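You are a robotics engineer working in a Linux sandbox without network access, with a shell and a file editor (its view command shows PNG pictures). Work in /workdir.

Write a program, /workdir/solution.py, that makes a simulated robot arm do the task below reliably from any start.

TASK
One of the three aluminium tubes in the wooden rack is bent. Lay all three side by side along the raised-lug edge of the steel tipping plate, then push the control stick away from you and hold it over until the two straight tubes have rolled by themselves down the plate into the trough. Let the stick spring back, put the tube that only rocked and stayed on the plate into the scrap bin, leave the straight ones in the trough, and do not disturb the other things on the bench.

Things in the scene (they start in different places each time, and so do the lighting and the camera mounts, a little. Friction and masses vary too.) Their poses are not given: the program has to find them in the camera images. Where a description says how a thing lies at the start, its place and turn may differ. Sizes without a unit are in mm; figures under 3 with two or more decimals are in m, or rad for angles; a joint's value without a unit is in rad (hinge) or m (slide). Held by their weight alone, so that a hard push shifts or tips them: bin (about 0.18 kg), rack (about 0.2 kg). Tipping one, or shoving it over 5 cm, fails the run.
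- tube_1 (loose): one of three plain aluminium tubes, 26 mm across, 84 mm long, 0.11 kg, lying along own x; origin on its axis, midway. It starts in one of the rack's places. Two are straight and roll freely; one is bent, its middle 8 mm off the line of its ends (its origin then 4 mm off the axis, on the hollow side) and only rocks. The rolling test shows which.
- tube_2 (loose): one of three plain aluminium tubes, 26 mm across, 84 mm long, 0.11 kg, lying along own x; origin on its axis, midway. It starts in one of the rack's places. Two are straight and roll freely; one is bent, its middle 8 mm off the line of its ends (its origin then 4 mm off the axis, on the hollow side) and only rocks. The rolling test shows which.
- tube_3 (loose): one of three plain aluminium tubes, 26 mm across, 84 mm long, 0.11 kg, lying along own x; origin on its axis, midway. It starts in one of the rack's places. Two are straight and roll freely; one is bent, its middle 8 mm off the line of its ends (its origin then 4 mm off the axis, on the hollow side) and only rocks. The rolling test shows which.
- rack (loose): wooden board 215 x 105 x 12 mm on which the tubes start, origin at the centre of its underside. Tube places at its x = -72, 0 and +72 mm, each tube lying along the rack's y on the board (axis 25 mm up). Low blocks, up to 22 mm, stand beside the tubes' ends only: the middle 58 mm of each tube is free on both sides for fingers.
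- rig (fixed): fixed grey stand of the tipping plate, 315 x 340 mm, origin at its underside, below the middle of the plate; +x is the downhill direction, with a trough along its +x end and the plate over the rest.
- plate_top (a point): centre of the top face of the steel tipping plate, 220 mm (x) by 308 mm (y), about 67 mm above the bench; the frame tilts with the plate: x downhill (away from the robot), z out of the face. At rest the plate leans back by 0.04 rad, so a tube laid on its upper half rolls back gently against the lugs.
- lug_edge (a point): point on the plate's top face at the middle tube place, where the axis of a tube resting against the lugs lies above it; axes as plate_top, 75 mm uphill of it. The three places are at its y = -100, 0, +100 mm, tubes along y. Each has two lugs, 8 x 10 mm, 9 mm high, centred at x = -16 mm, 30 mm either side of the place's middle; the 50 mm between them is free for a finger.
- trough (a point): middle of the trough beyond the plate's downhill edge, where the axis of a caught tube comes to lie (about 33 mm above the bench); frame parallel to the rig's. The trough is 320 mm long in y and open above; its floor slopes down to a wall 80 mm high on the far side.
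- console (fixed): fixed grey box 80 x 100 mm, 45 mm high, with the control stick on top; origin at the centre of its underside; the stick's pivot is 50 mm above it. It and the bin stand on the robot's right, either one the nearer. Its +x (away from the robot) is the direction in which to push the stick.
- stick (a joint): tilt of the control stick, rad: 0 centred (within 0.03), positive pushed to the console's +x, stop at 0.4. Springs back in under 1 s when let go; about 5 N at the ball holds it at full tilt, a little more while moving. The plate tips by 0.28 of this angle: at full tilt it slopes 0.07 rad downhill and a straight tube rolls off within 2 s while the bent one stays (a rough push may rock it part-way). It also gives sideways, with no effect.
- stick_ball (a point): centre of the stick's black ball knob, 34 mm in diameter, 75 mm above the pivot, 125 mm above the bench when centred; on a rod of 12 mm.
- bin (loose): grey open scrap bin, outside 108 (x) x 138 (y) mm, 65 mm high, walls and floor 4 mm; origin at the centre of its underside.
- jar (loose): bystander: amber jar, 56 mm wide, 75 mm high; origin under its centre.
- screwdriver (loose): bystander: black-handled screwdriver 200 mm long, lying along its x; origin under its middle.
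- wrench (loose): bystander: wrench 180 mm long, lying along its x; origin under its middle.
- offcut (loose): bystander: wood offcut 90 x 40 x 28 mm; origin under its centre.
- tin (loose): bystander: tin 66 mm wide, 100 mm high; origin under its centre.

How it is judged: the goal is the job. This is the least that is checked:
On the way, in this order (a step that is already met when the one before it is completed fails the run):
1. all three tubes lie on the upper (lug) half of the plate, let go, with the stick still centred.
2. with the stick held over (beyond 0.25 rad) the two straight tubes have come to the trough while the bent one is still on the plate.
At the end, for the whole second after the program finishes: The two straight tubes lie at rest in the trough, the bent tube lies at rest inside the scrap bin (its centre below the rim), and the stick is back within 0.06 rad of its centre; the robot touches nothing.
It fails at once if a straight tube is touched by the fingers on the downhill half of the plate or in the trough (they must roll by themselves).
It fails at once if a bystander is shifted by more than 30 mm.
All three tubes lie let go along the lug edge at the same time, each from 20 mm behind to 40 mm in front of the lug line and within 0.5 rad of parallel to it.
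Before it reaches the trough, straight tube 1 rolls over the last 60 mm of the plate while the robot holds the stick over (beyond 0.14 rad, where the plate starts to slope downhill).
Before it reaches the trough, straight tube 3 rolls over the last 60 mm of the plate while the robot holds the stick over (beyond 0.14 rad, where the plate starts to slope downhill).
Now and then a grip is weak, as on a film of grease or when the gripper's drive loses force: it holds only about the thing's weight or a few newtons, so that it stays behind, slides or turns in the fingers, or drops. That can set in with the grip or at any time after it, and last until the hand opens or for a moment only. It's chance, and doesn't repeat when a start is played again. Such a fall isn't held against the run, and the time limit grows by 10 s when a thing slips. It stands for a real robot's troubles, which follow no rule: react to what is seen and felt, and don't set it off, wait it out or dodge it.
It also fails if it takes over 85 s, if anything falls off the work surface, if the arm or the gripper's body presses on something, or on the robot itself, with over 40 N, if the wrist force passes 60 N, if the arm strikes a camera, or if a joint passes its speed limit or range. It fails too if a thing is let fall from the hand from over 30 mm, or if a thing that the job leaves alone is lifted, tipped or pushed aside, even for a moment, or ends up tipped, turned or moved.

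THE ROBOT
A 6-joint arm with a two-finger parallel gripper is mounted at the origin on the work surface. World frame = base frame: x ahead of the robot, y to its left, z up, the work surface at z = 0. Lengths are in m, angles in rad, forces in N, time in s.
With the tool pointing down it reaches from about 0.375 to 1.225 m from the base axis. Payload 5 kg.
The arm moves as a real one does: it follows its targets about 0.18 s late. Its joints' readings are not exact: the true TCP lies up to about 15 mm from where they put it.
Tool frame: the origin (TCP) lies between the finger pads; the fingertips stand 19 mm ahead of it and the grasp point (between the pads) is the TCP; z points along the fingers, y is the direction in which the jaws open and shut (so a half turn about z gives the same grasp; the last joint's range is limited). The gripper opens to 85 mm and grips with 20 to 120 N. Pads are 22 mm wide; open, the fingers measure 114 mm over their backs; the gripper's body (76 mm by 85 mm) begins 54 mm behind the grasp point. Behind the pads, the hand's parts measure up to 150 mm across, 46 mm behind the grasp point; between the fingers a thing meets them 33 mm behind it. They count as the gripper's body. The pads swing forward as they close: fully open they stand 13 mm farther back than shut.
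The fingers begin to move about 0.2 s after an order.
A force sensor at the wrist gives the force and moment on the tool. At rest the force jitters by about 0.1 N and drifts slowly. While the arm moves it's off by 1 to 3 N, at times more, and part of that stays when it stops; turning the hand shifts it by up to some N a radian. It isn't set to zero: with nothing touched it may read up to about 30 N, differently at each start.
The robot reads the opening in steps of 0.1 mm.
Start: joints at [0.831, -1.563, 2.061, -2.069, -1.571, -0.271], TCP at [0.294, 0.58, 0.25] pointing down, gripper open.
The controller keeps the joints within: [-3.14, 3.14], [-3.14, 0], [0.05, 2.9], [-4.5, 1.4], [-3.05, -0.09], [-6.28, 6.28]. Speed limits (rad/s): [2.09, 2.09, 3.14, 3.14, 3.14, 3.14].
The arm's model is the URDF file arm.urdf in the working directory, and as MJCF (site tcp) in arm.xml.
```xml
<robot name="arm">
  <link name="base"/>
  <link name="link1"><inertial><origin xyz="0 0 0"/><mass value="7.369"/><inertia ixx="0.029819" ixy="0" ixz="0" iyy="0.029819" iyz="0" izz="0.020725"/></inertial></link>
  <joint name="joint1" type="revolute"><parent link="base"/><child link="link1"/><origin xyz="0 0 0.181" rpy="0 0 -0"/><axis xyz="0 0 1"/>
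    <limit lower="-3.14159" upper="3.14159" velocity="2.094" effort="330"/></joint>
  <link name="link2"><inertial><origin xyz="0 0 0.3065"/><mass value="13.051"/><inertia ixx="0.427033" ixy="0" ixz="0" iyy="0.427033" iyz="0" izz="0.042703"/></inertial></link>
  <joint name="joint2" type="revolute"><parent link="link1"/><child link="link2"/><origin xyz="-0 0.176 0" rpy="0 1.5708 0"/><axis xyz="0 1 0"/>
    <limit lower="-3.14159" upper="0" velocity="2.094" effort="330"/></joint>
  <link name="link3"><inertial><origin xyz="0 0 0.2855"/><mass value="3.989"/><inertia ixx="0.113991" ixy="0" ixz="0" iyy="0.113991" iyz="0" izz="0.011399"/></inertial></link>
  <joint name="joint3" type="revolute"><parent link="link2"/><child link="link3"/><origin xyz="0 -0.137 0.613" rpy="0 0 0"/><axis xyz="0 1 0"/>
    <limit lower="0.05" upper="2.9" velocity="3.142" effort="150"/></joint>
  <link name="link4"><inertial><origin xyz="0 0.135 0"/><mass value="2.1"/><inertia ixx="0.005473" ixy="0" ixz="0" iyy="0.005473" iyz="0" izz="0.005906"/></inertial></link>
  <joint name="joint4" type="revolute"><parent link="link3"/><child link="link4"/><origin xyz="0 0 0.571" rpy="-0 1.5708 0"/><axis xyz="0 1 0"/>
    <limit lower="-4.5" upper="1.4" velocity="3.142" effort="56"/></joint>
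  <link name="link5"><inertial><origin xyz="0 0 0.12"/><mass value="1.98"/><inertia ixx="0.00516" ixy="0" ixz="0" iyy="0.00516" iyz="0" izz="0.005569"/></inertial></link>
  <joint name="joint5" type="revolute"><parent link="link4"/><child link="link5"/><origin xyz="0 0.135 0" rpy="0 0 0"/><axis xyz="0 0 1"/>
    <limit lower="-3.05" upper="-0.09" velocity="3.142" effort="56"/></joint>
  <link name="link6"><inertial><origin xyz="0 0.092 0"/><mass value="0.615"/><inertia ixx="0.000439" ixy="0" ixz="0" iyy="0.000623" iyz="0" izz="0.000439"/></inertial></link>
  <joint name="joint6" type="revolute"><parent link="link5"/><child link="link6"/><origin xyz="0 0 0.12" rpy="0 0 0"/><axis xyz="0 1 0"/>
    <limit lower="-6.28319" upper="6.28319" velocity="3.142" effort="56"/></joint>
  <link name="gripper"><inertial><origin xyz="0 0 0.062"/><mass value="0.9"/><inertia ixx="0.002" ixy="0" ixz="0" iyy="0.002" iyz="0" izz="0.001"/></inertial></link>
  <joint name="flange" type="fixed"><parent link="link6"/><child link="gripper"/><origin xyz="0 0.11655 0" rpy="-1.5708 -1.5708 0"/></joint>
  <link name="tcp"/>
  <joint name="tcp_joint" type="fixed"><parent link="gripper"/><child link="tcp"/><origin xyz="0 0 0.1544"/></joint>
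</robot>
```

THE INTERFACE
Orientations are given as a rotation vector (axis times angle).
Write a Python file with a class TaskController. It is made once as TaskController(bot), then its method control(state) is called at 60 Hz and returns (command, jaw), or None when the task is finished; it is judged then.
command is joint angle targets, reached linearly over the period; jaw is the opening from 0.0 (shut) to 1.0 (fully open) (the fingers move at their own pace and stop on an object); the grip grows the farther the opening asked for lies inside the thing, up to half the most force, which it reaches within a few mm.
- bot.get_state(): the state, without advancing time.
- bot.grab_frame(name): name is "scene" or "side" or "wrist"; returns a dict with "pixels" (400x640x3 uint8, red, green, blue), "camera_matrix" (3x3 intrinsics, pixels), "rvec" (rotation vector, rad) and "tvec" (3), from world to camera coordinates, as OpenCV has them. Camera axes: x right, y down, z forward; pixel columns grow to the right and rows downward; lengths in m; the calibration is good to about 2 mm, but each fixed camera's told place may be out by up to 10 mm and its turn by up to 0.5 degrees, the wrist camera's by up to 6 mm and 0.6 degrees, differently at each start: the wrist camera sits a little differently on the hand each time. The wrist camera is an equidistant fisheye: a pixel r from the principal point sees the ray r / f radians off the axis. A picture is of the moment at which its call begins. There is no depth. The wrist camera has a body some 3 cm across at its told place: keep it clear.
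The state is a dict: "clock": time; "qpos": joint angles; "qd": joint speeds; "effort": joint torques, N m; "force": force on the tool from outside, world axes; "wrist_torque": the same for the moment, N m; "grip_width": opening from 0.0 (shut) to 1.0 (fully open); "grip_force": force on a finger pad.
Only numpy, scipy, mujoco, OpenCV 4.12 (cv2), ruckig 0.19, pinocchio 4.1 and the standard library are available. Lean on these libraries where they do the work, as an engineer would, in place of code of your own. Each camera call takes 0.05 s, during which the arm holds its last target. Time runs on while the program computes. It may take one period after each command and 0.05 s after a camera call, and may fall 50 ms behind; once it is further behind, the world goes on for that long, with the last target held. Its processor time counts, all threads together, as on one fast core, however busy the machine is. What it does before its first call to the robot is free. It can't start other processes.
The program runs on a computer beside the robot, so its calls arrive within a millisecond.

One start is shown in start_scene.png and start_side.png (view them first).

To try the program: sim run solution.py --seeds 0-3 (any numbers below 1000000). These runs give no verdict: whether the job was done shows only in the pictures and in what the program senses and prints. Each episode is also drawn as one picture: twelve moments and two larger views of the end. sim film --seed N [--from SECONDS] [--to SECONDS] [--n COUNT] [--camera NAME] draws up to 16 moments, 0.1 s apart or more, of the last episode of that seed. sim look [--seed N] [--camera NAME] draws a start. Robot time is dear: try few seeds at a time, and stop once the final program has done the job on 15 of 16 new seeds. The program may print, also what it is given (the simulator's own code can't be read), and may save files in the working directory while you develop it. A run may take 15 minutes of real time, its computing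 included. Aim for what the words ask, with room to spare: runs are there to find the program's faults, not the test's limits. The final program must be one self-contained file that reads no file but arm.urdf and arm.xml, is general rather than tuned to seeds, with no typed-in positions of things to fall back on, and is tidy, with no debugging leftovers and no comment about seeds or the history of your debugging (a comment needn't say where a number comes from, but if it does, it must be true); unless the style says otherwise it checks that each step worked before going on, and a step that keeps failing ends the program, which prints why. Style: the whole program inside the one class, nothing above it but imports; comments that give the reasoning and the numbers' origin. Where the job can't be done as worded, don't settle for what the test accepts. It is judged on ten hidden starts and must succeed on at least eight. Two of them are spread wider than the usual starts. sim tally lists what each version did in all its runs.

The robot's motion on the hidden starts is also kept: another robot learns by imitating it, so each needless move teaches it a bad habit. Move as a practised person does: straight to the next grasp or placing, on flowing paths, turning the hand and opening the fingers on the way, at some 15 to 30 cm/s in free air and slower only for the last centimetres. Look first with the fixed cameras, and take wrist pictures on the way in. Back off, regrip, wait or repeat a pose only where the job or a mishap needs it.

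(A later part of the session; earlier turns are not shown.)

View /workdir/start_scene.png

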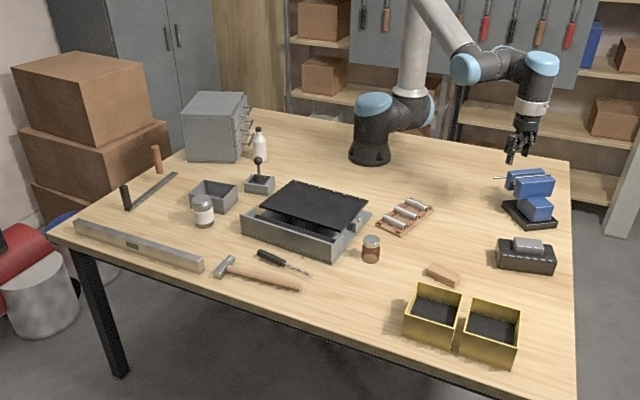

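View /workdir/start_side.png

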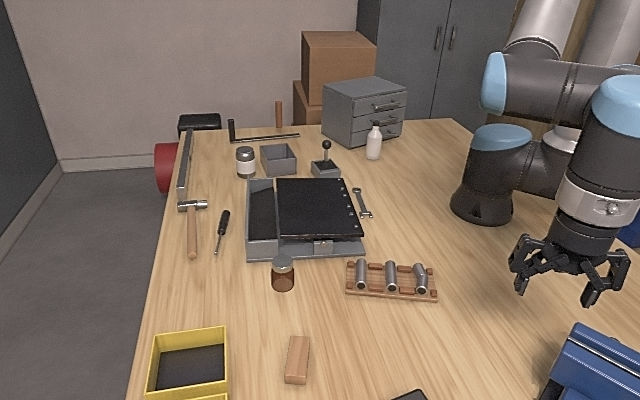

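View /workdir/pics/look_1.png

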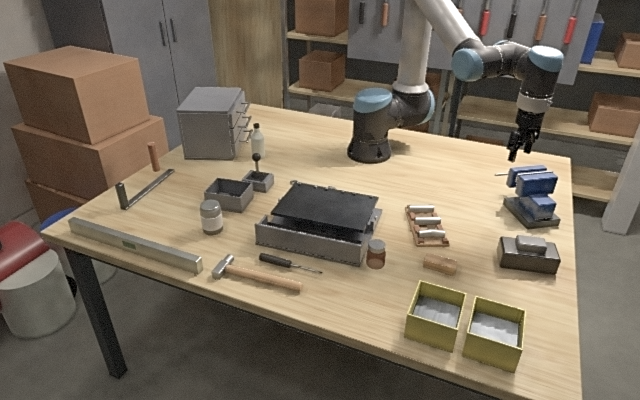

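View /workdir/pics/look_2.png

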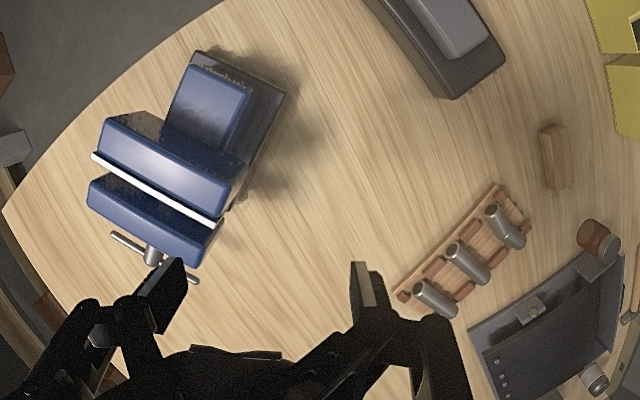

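```bash
cd /workdir; mkdir -p dev data; cat > dev/grab.py <<'E'
import pickle, os, time, numpy as np
class TaskController:
    def __init__(s, bot): s.bot=bot
    def control(s, st):
        d={n:s.bot.grab_frame(n) for n in ("scene","side","wrist")}
        d["state"]=st
        fn="data/start_%d.pkl"%time.time_ns()
        pickle.dump(d,open(fn,"wb")); print(fn, os.getcwd())
        return None
E
time sim run dev/grab.py --seeds 0-3; ls data
```

```text
seed 0: ran (1.45 s)
  peaks (forces smoothed over 0.04 s; joint_speed as a share of its limit): {'wrist_N': 0.02, 'joint_speed': 0.0}
  printed:
    data/start_1799219940492144682.pkl /workdir
seed 1: ran (1.45 s)
  peaks (forces smoothed over 0.04 s; joint_speed as a share of its limit): {'wrist_N': 0.02, 'joint_speed': 0.0}
  printed:
    data/start_1799219938847751260.pkl /workdir
seed 2: ran (1.45 s)
  peaks (forces smoothed over 0.04 s; joint_speed as a share of its limit): {'wrist_N': 0.02, 'joint_speed': 0.0}
  printed:
    data/start_1799219940400206434.pkl /workdir
seed 3: ran (1.45 s)
  peaks (forces smoothed over 0.04 s; joint_speed as a share of its limit): {'wrist_N': 0.02, 'joint_speed': 0.0}
  printed:
    data/start_1799219940330209766.pkl /workdir
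4 run
start_1799219938847751260.pkl
start_1799219940330209766.pkl
start_1799219940400206434.pkl
start_1799219940492144682.pkl

real	0m7.140s
user	0m0.041s
sys	0m0.013s
```

```bash
cd /workdir; cat > dev/ren.sh <<'E'
# run and rename the dumps by seed
sim run $1 --seeds $2 | tee /tmp/out.txt | grep -v data/
awk '/^seed/{s=$2; sub(":","",s)} /data\/.*pkl/{for(i=1;i<=NF;i++) if($i ~ /data\//) print $i, s}' /tmp/out.txt | while read f s; do b=${f%_*}; mv $f ${b}_s$s.pkl; done
E
mv data/start_1799219940492144682.pkl data/start_s0.pkl; mv data/start_1799219938847751260.pkl data/start_s1.pkl;mv data/start_1799219940400206434.pkl data/start_s2.pkl;mv data/start_1799219940330209766.pkl data/start_s3.pkl
bash dev/ren.sh dev/grab.py 4-15 >/dev/null; ls data
cat > dev/c.py <<'E'
import pickle, numpy as np, cv2, mujoco
from scipy.spatial.transform import Rotation as Ro
np.set_printoptions(precision=4,suppress=True,linewidth=160)
m=mujoco.MjModel.from_xml_path('arm.xml'); dd=mujoco.MjData(m)
def fk(q):
    dd.qpos[:]=q; mujoco.mj_kinematics(m,dd); return dd.site_xpos[0].copy(), dd.site_xmat[0].reshape(3,3).copy()
def load(n): return pickle.load(open('data/%s.pkl'%n,'rb'))
def cam(f):
    R=cv2.Rodrigues(np.array(f['rvec'],float))[0]; return R,-R.T@np.ravel(f['tvec'])
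def proj(f,P,fish=False):
    R,c=cam(f); X=(P-c)@R.T; K=np.array(f['camera_matrix'])
    if fish:
        r=np.hypot(X[...,0],X[...,1]); s=np.arctan2(r,X[...,2])/np.maximum(r,1e-9)
    else: s=1/X[...,2]
    return np.stack([K[0,0]*X[...,0]*s+K[0,2],K[1,1]*X[...,1]*s+K[1,2]],-1)
def ortho(f,z,x0,x1,y0,y1,res,fish=False):
    xs=np.arange(x1,x0,-res); ys=np.arange(y1,y0,-res)
    P=np.stack(np.broadcast_arrays(xs[:,None],ys[None],z),-1)
    uv=proj(f,P,fish).astype('f4'); return cv2.remap(f['pixels'],uv[...,0],uv[...,1],cv2.INTER_CUBIC)
def save(n,im): cv2.imwrite('/tmp/%s.png'%n,im[...,::-1])
E
cat > dev/a.py <<'E'
from c import *
for s in range(4):
    d=load('start_s%d'%s); p,R=fk(d['state']['qpos'])
    for n in('scene','side','wrist'):
        Rc,c=cam(d[n]); print(n,c,Rc[2],np.ravel(d[n]['camera_matrix'])[[0,2,4,5]])
    print(R.T@(c-p)); print(R.T@Rc.T)
print(p,R,d['state'])
for n in ('scene','side'):
    ims=[ortho(load('start_s%d'%s)[n],0.0,0.3,1.15,-0.6,0.6,0.0025) for s in range(16)]
    save(n,np.vstack([np.hstack(ims[i*4:i*4+4]) for i in range(4)]))
E
python dev/a.py
```

View /tmp/scene.png

View /tmp/side.png

```text
start_s0.pkl
start_s1.pkl
start_s10.pkl
start_s11.pkl
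start_s12.pkl
start_s13.pkl
start_s14.pkl
start_s15.pkl
start_s2.pkl
start_s3.pkl
start_s4.pkl
start_s5.pkl
start_s6.pkl
start_s7.pkl
start_s8.pkl
start_s9.pkl
scene [1.7269 0.5396 0.9347] [-0.7677 -0.3475 -0.5385] [461.6124 319.631  461.6124 195.4451]
side [0.7475 0.9415 0.6806] [-0.1728 -0.8405 -0.5135] [400.6287 313.7232 400.6287 197.5965]
wrist [0.3524 0.6434 0.3736] [-0.1471 -0.2895 -0.9458] [309.7069 319.247  309.7069 195.2396]
[ 0.0832  0.0237 -0.1233]
[[ 0.0007 -0.9458 -0.3247]
 [ 1.      0.0009 -0.0005]
 [ 0.0007 -0.3247  0.9458]]
scene [1.7315 0.5194 0.8925] [-0.7781 -0.3369 -0.5301] [461.6124 319.631  461.6124 195.4451]
side [0.7472 0.9554 0.6955] [-0.1758 -0.8363 -0.5193] [400.6287 313.7232 400.6287 197.5965]
wrist [0.3524 0.6434 0.3736] [-0.1471 -0.2895 -0.9458] [309.7069 319.247  309.7069 195.2396]
[ 0.0832  0.0237 -0.1233]
[[ 0.0007 -0.9458 -0.3248]
 [ 1.      0.0009 -0.0004]
 [ 0.0007 -0.3248  0.9458]]
scene [1.745  0.549  0.9165] [-0.7644 -0.3603 -0.5347] [461.6124 319.631  461.6124 195.4451]
side [0.7446 0.9618 0.718 ] [-0.1495 -0.8337 -0.5317] [400.6287 313.7232 400.6287 197.5965]
wrist [0.3524 0.6434 0.3736] [-0.1471 -0.2895 -0.9458] [309.7069 319.247  309.7069 195.2396]
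[ 0.0832  0.0237 -0.1233]
[[ 0.0007 -0.9458 -0.3247]
 [ 1.      0.0009 -0.0005]
 [ 0.0007 -0.3247  0.9458]]
scene [1.7455 0.5344 0.918 ] [-0.7656 -0.356  -0.5359] [461.6124 319.631  461.6124 195.4451]
side [0.727  0.9691 0.6832] [-0.1671 -0.8566 -0.4882] [400.6287 313.7232 400.6287 197.5965]
wrist [0.3524 0.6434 0.3736] [-0.1471 -0.2895 -0.9458] [309.7069 319.247  309.7069 195.2396]
[ 0.0832  0.0237 -0.1233]
[[ 0.0007 -0.9458 -0.3248]
 [ 1.      0.0009 -0.0004]
 [ 0.0007 -0.3248  0.9458]]
[0.2937 0.5799 0.2503] [[ 0.4518  0.8921  0.    ]
 [ 0.8921 -0.4518  0.0001]
 [ 0.0001 -0.     -1.    ]] {'clock': 0.0, 'qpos': array([ 0.831 , -1.5633,  2.0612, -2.0688, -1.5708, -0.271 ]), 'qd': array([-0.001 ,  0.0012, -0.0004,  0.0021, -0.0013, -0.0012]), 'effort': array([  0.0001, -42.1304, -41.2307,  -4.0844,   0.0072,  -0.0011]), 'force': array([ 5.9906, -0.1081,  0.3954]), 'wrist_torque': array([-0.0047, -0.0783, -0.0339]), 'grip_force': 0.0, 'grip_width': 0.9993676814988289}
```

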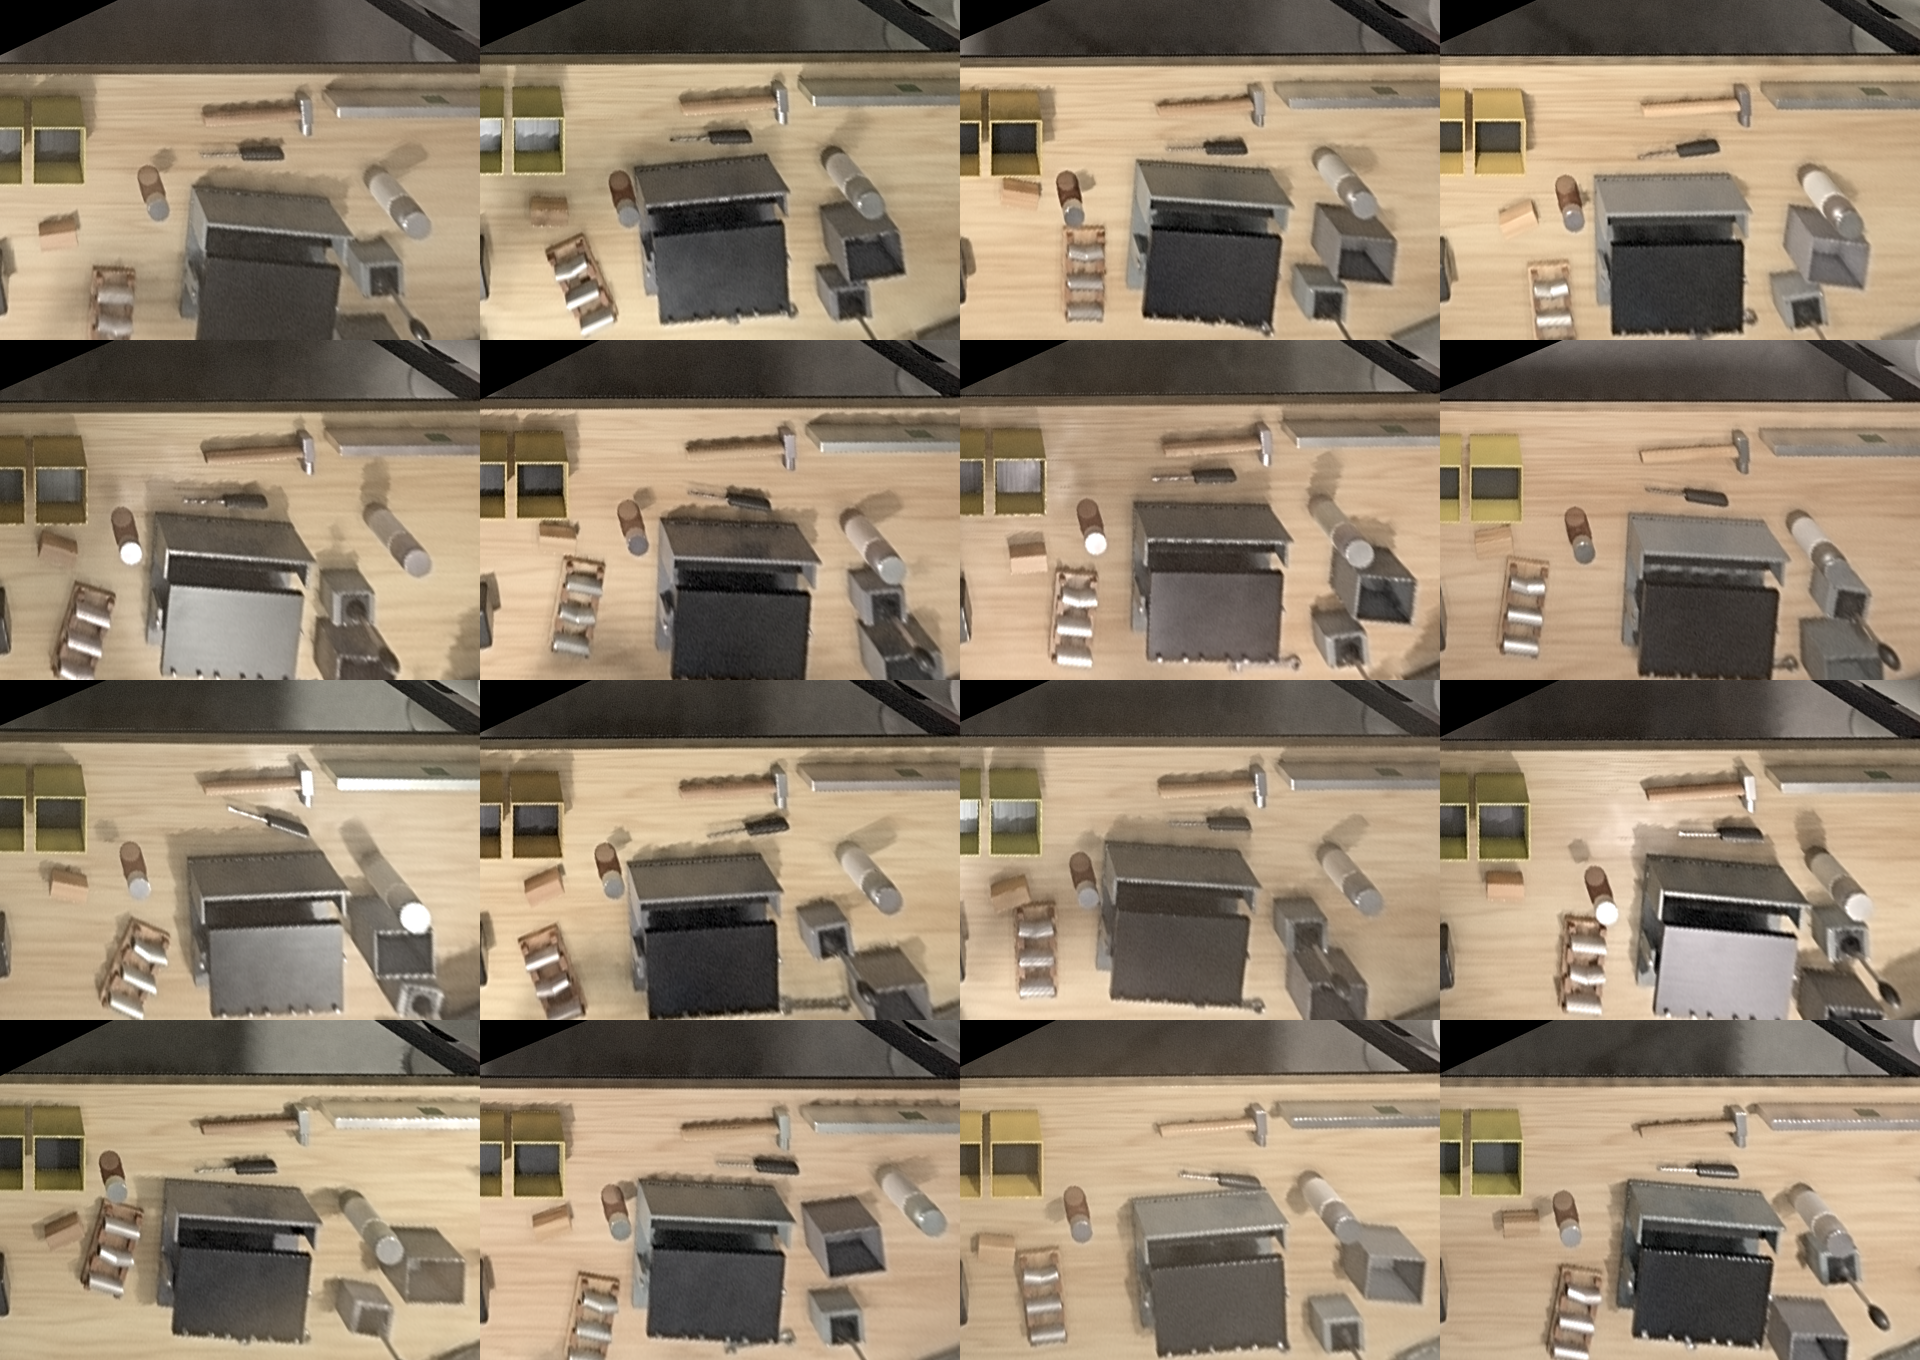

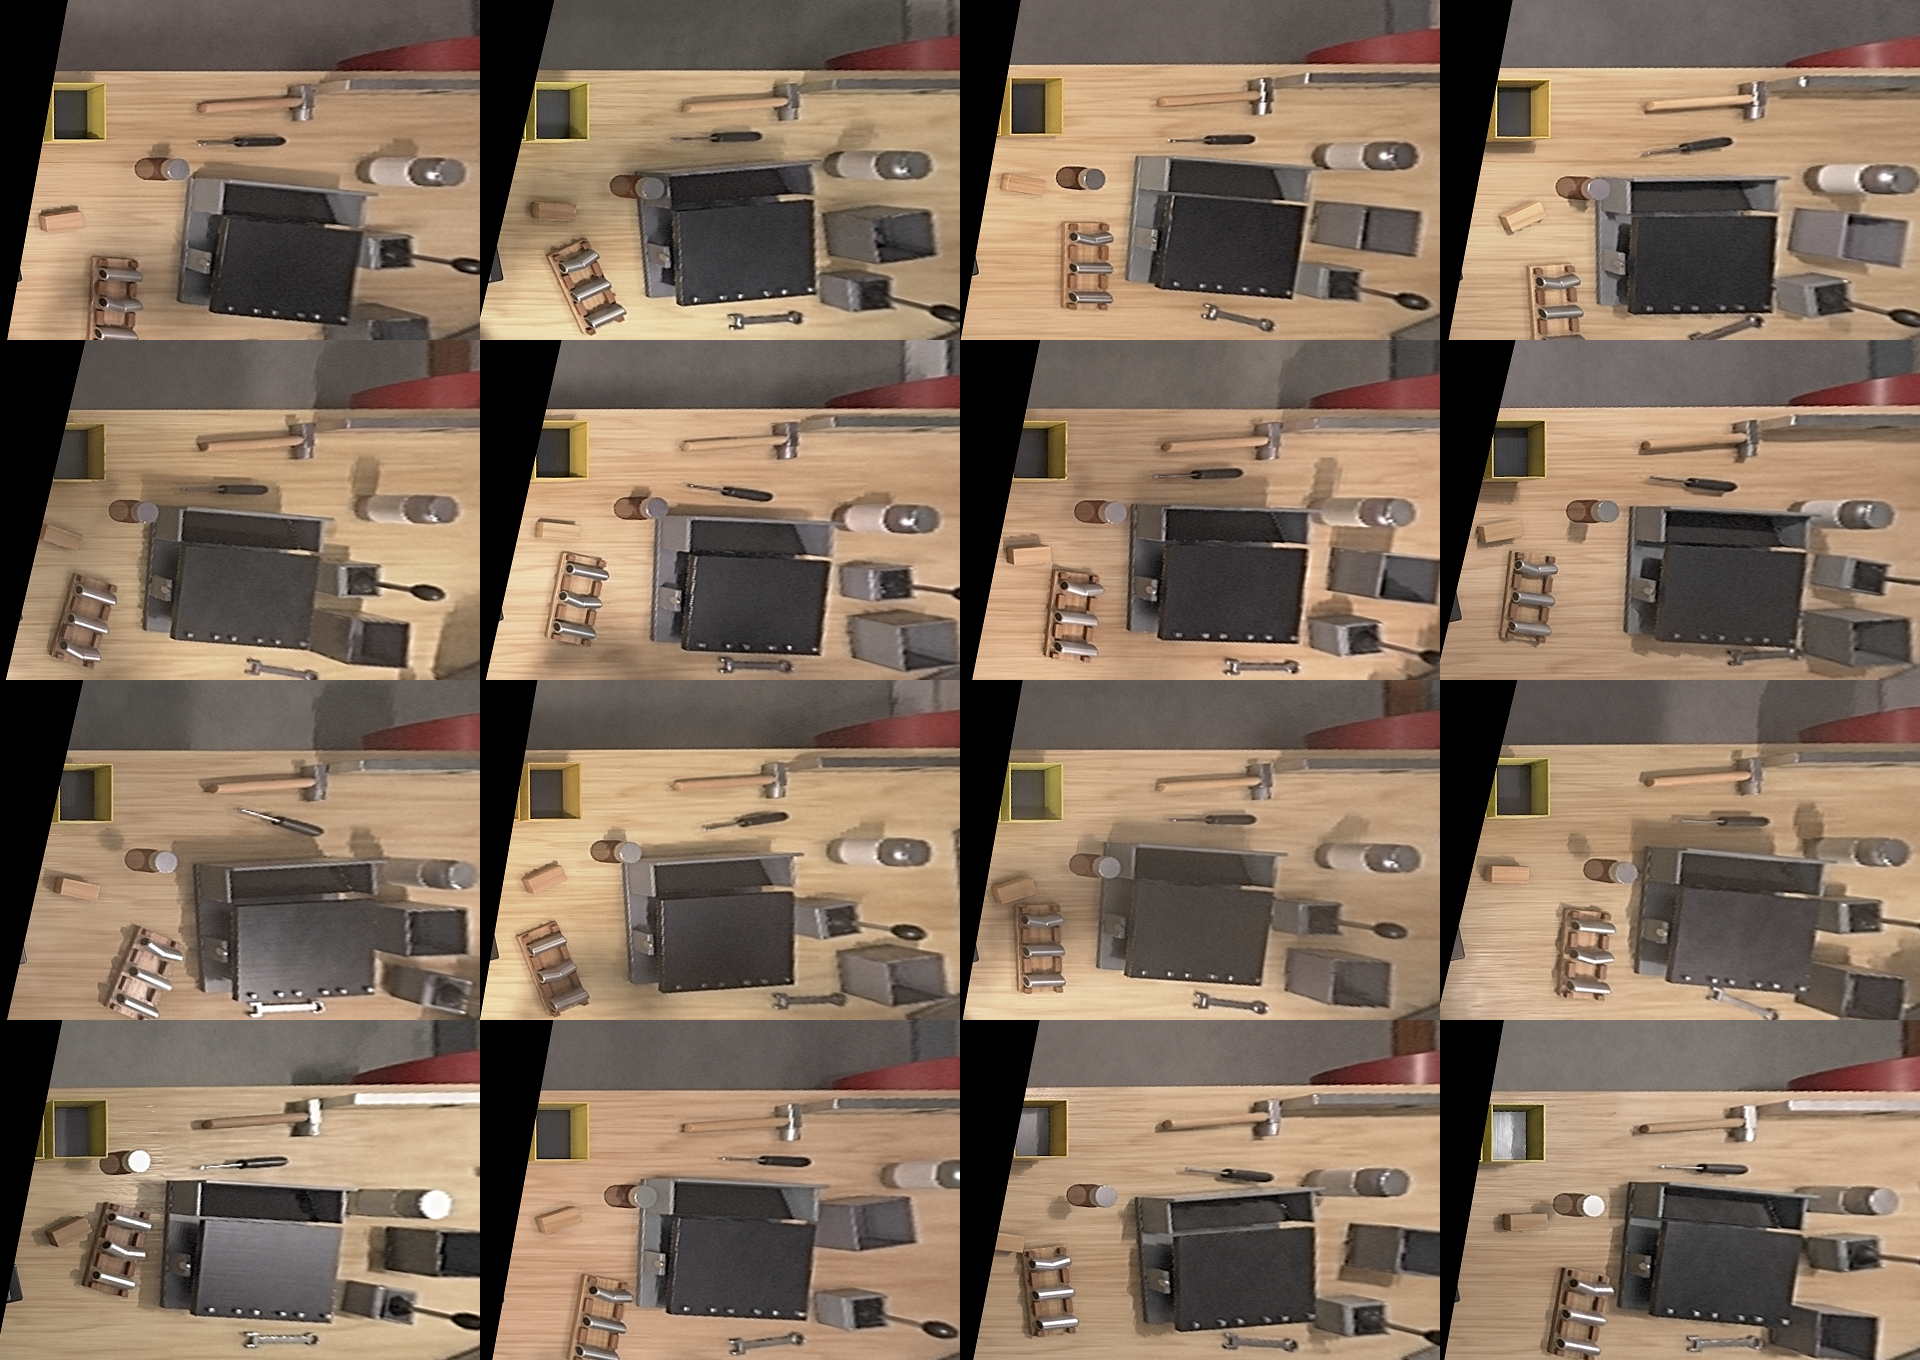

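```bash
cd /workdir; cat > dev/survey.py <<'E'
import pickle, time, numpy as np, mujoco
from scipy.spatial.transform import Rotation as Ro
class TaskController:
    def __init__(s, bot):
        s.bot=bot; s.m=mujoco.MjModel.from_xml_path('arm.xml'); s.d=mujoco.MjData(s.m); s.g=None; s.log=[]; s.fr=[]
    def fk(s,q):
        s.d.qpos[:]=q; mujoco.mj_kinematics(s.m,s.d); mujoco.mj_comPos(s.m,s.d); return s.d.site_xpos[0].copy(), s.d.site_xmat[0].reshape(3,3).copy()
    def ik(s,x):
        c,n=np.cos(x[3]),np.sin(x[3]); Rg=np.array([[-n,c,0],[c,n,0],[0,0,-1]]); J=np.zeros((6,6))
        for _ in range(3):
            p,R=s.fk(s.q); mujoco.mj_jacSite(s.m,s.d,J[:3],J[3:],0)
            s.q=s.q+np.linalg.solve(J,np.r_[x[:3]-p,Ro.from_matrix(Rg@R.T).as_rotvec()])
        return s.q
    def snap(s,tag):
        s.fr.append((tag,s.bot.get_state(),s.bot.grab_frame('wrist')))
    def run(s):
        s.q=np.array(s.st['qpos']); p,R=s.fk(s.q); x=np.r_[p,np.arctan2(R[1,1],R[0,1])]
        D={n:s.bot.grab_frame(n) for n in('scene','side')}; s.snap('start')
        for g,jaw in [((.45,.33,.2,0),1),((.45,.33,.12,0),.6),((.48,.1,.16,0),.6),((.48,-.05,.17,0),.6),((.53,-.2,.25,0),.6),((.53,-.3,.22,0),.3)]:
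            g=np.array(g); T=max(.8,np.linalg.norm((g-x)[:3])/.2); n=int(T*60)
            for i in range(1,n+1):
                u=i/n; yield s.ik(x+(g-x)*u**3*(10-15*u+6*u*u)),jaw
                if i==int(n*.6): s.snap('mov')
            x=g
            for i in range(24): yield s.q,jaw
            s.snap('still')
        D['fr']=s.fr; D['log']=s.log
        fn="data/sv_%d.pkl"%time.time_ns(); pickle.dump(D,open(fn,'wb')); print(fn)
    def control(s,st):
        s.st=st
        if s.g is None: s.g=s.run()
        r=next(s.g,None)
        if r: s.log.append((st,r))
        return r
E
bash dev/ren.sh dev/survey.py 0,4,8
cat > dev/a.py <<'E'
from c import *
d=load('sv_s0'); ims=[f[2]['pixels'] for f in d['fr'][1:]]
save('a',np.vstack([np.hstack(ims[i*3:i*3+3]) for i in range(4)]))
ims=[load('sv_s%d'%s)['fr'][k][2]['pixels'] for k in (2,4,6,10) for s in (0,4,8)]
save('b',np.vstack([np.hstack(ims[i*3:i*3+3]) for i in range(4)]))
for st,(q,j) in d['log'][:170:3]: print('%.3f'%st['clock'],fk(q)[0],fk(st['qpos'])[0],st['force'],'%.3f'%st['grip_width'],j)
for t,st,f in d['fr']:
    p,R=fk(st['qpos']); print(t,R.T@(cam(f)[1]-p))
E
python dev/a.py
```

View /tmp/a.png

View /tmp/b.png

```text
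seed 0: ran (10.38 s)
  peaks (forces smoothed over 0.04 s; joint_speed as a share of its limit): {'wrist_N': 1.63, 'joint_speed': 0.38}
  printed:
seed 4: ran (10.38 s)
  peaks (forces smoothed over 0.04 s; joint_speed as a share of its limit): {'wrist_N': 1.63, 'joint_speed': 0.38}
  printed:
seed 8: ran (10.38 s)
  peaks (forces smoothed over 0.04 s; joint_speed as a share of its limit): {'wrist_N': 1.63, 'joint_speed': 0.38}
  printed:
seed 0 drawn, picture: /workdir/pics/film_19_0.png
seed 4 drawn, picture: /workdir/pics/film_19_4.png
seed 8 drawn, picture: /workdir/pics/film_19_8.png
3 run
0.000 [0.2937 0.5799 0.2503] [0.2937 0.5799 0.2503] [  6.5462  12.7853 -21.4284] 0.999 1
0.200 [0.2938 0.5797 0.2503] [0.2937 0.5799 0.2503] [  6.2486  12.7119 -21.7132] 0.999 1
0.250 [0.2944 0.5788 0.2501] [0.2937 0.5799 0.2504] [  6.4193  12.6182 -21.41  ] 0.999 1
0.300 [0.2955 0.5769 0.2497] [0.2938 0.5797 0.2503] [  6.2548  12.949  -21.3714] 0.999 1
0.350 [0.2976 0.5737 0.2491] [0.294  0.5793 0.2502] [  6.4073  13.7759 -21.0209] 0.999 1
0.400 [0.3005 0.569  0.2481] [0.2946 0.5784 0.2501] [  5.8438  13.353  -20.9273] 0.999 1
0.450 [0.3044 0.5627 0.2469] [0.2957 0.5767 0.2497] [  6.4646  13.5163 -20.7658] 0.999 1
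0.500 [0.3094 0.5547 0.2453] [0.2974 0.574  0.2492] [  5.9528  13.6551 -20.9499] 0.999 1
0.550 [0.3154 0.5452 0.2433] [0.2999 0.5701 0.2484] [  5.7941  13.9259 -22.4037] 0.999 1
0.600 [0.3223 0.5342 0.2411] [0.3033 0.5647 0.2473] [  5.0119  13.5033 -21.3461] 0.999 1
0.650 [0.33   0.5218 0.2386] [0.3076 0.558  0.2459] [  5.4608  15.0404 -21.0684] 0.999 1
0.700 [0.3385 0.5082 0.2359] [0.3129 0.5498 0.2443] [  4.7124  13.6194 -21.0617] 0.999 1
0.750 [0.3476 0.4937 0.233 ] [0.3191 0.5401 0.2424] [  3.9232  12.5171 -20.1911] 0.999 1
0.800 [0.3571 0.4785 0.2299] [0.3262 0.5291 0.2402] [  5.0796  13.9742 -22.0025] 0.999 1
0.850 [0.3669 0.4628 0.2268] [0.334  0.5169 0.2378] [  6.2247  11.9834 -21.0082] 0.999 1
0.900 [0.3768 0.447  0.2236] [0.3425 0.5037 0.2351] [  5.1172  12.3505 -21.6829] 0.999 1
0.950 [0.3866 0.4314 0.2204] [0.3515 0.4896 0.2322] [  5.3534  11.9058 -22.4323] 0.999 1
1.000 [0.3961 0.4162 0.2174] [0.3608 0.475  0.2293] [  6.6385  13.3872 -22.4621] 0.999 1
1.100 [0.4052 0.4017 0.2144] [0.3794 0.4455 0.2233] [  7.8308  10.9439 -22.1816] 0.999 1
1.150 [0.4136 0.3881 0.2117] [0.3867 0.4333 0.2207] [  7.2273  12.6999 -21.5953] 0.999 1
1.200 [0.4214 0.3757 0.2092] [0.3938 0.4218 0.2185] [  7.2956  14.3089 -21.9538] 0.999 1
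1.250 [0.4283 0.3647 0.207 ] [0.4011 0.4102 0.2162] [  5.746   13.1605 -21.4194] 0.999 1
1.300 [0.4343 0.3551 0.2051] [0.4084 0.3984 0.2138] [  4.8169  12.408  -21.839 ] 0.999 1
1.350 [0.4392 0.3472 0.2035] [0.4156 0.3868 0.2114] [  5.9235  13.6751 -23.3243] 0.999 1
1.400 [0.4432 0.3409 0.2022] [0.4223 0.376  0.2092] [  6.7019  13.9729 -22.196 ] 0.999 1
1.450 [0.4461 0.3362 0.2012] [0.4284 0.3661 0.2072] [  6.5552  10.854  -21.6278] 0.999 1
1.500 [0.4481 0.333  0.2006] [0.4337 0.3573 0.2055] [  7.0863  13.0866 -21.6837] 0.999 1
1.550 [0.4493 0.3311 0.2002] [0.4381 0.3499 0.2039] [  6.6243  12.6959 -21.3747] 0.999 1
1.600 [0.4499 0.3302 0.2   ] [0.4417 0.344  0.2028] [  6.7243  12.9895 -21.4029] 0.999 1
1.650 [0.45 0.33 0.2 ] [0.4445 0.3394 0.2019] [  6.9141  12.8497 -20.7461] 0.999 1
1.700 [0.45 0.33 0.2 ] [0.4464 0.3361 0.2012] [  6.6202  12.1871 -21.7394] 0.999 1
1.750 [0.45 0.33 0.2 ] [0.4477 0.3338 0.2007] [  6.8544  12.8667 -21.9284] 0.999 1
1.800 [0.45 0.33 0.2 ] [0.4486 0.3324 0.2005] [  6.224   12.7829 -21.639 ] 0.999 1
1.850 [0.45 0.33 0.2 ] [0.4491 0.3315 0.2003] [  6.7339  12.9175 -21.7216] 0.999 1
1.900 [0.45 0.33 0.2 ] [0.4495 0.3309 0.2002] [  6.5696  12.9199 -21.5498] 0.999 1
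1.950 [0.45 0.33 0.2 ] [0.4497 0.3305 0.2001] [  6.7551  12.9091 -21.4733] 0.999 1
2.000 [0.45 0.33 0.2 ] [0.4498 0.3303 0.2   ] [  6.3363  12.6717 -21.2946] 0.999 1
2.050 [0.45 0.33 0.2 ] [0.4499 0.3302 0.2   ] [  6.3838  12.7573 -21.7402] 0.999 1
2.150 [0.45   0.33   0.1999] [0.45   0.3301 0.2   ] [  6.2125  13.0818 -21.8626] 0.999 0.6
2.200 [0.45   0.33   0.1992] [0.45 0.33 0.2 ] [  6.0291  12.9645 -21.6603] 0.999 0.6
2.250 [0.45   0.33   0.1972] [0.45 0.33 0.2 ] [  6.0797  13.1104 -21.5034] 0.999 0.6
2.300 [0.45   0.33   0.1934] [0.45   0.33   0.1997] [  6.0518  13.2841 -21.1092] 0.999 0.6
2.350 [0.45   0.33   0.1878] [0.4501 0.33   0.1987] [  6.3363  12.7992 -21.068 ] 0.983 0.6
2.400 [0.45   0.33   0.1807] [0.4502 0.3301 0.1969] [  6.2098  12.9678 -21.0927] 0.910 0.6
2.450 [0.45   0.33   0.1723] [0.4502 0.3301 0.1938] [  6.0787  13.4861 -20.8528] 0.830 0.6
2.500 [0.45   0.33   0.1631] [0.4503 0.3301 0.1893] [  5.7822  12.7145 -20.6716] 0.749 0.6
2.550 [0.45   0.33   0.1538] [0.4503 0.3301 0.1834] [  5.9909  12.7546 -20.8731] 0.662 0.6
2.600 [0.45   0.33   0.1448] [0.4504 0.3301 0.1765] [  5.825   12.1178 -20.9243] 0.604 0.6
2.700 [0.45   0.33   0.1368] [0.4502 0.3301 0.1617] [  5.9968  13.5569 -22.6657] 0.601 0.6
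2.750 [0.45   0.33   0.1301] [0.4502 0.3301 0.1553] [  6.6167  13.7108 -22.1913] 0.601 0.6
2.800 [0.45   0.33   0.1252] [0.4503 0.3301 0.1489] [  7.0946  12.8565 -22.3193] 0.601 0.6
2.850 [0.45  0.33  0.122] [0.4502 0.3301 0.1424] [  6.5084  12.035  -21.1779] 0.601 0.6
2.900 [0.45   0.33   0.1204] [0.4502 0.3301 0.1365] [  6.7856  12.2379 -21.5662] 0.601 0.6
2.950 [0.45 0.33 0.12] [0.4501 0.33   0.1314] [  6.6173  12.9409 -21.7385] 0.601 0.6
3.000 [0.45 0.33 0.12] [0.45   0.33   0.1275] [  5.7524  11.5799 -21.8471] 0.601 0.6
3.050 [0.45 0.33 0.12] [0.4499 0.33   0.1247] [  6.2523  12.3261 -21.5693] 0.601 0.6
3.100 [0.45 0.33 0.12] [0.4499 0.33   0.1229] [  6.6379  13.4115 -21.6362] 0.601 0.6
start [ 0.0832  0.0237 -0.1233]
mov [ 0.0832  0.0237 -0.1232]
still [ 0.0832  0.0237 -0.1232]
mov [ 0.0832  0.0237 -0.1233]
still [ 0.0832  0.0237 -0.1233]
mov [ 0.0832  0.0237 -0.1232]
still [ 0.0832  0.0237 -0.1233]
mov [ 0.0832  0.0237 -0.1232]
still [ 0.0832  0.0237 -0.1232]
mov [ 0.0832  0.0237 -0.1232]
still [ 0.0832  0.0237 -0.1232]
mov [ 0.0832  0.0237 -0.1233]
still [ 0.0832  0.0237 -0.1232]
```

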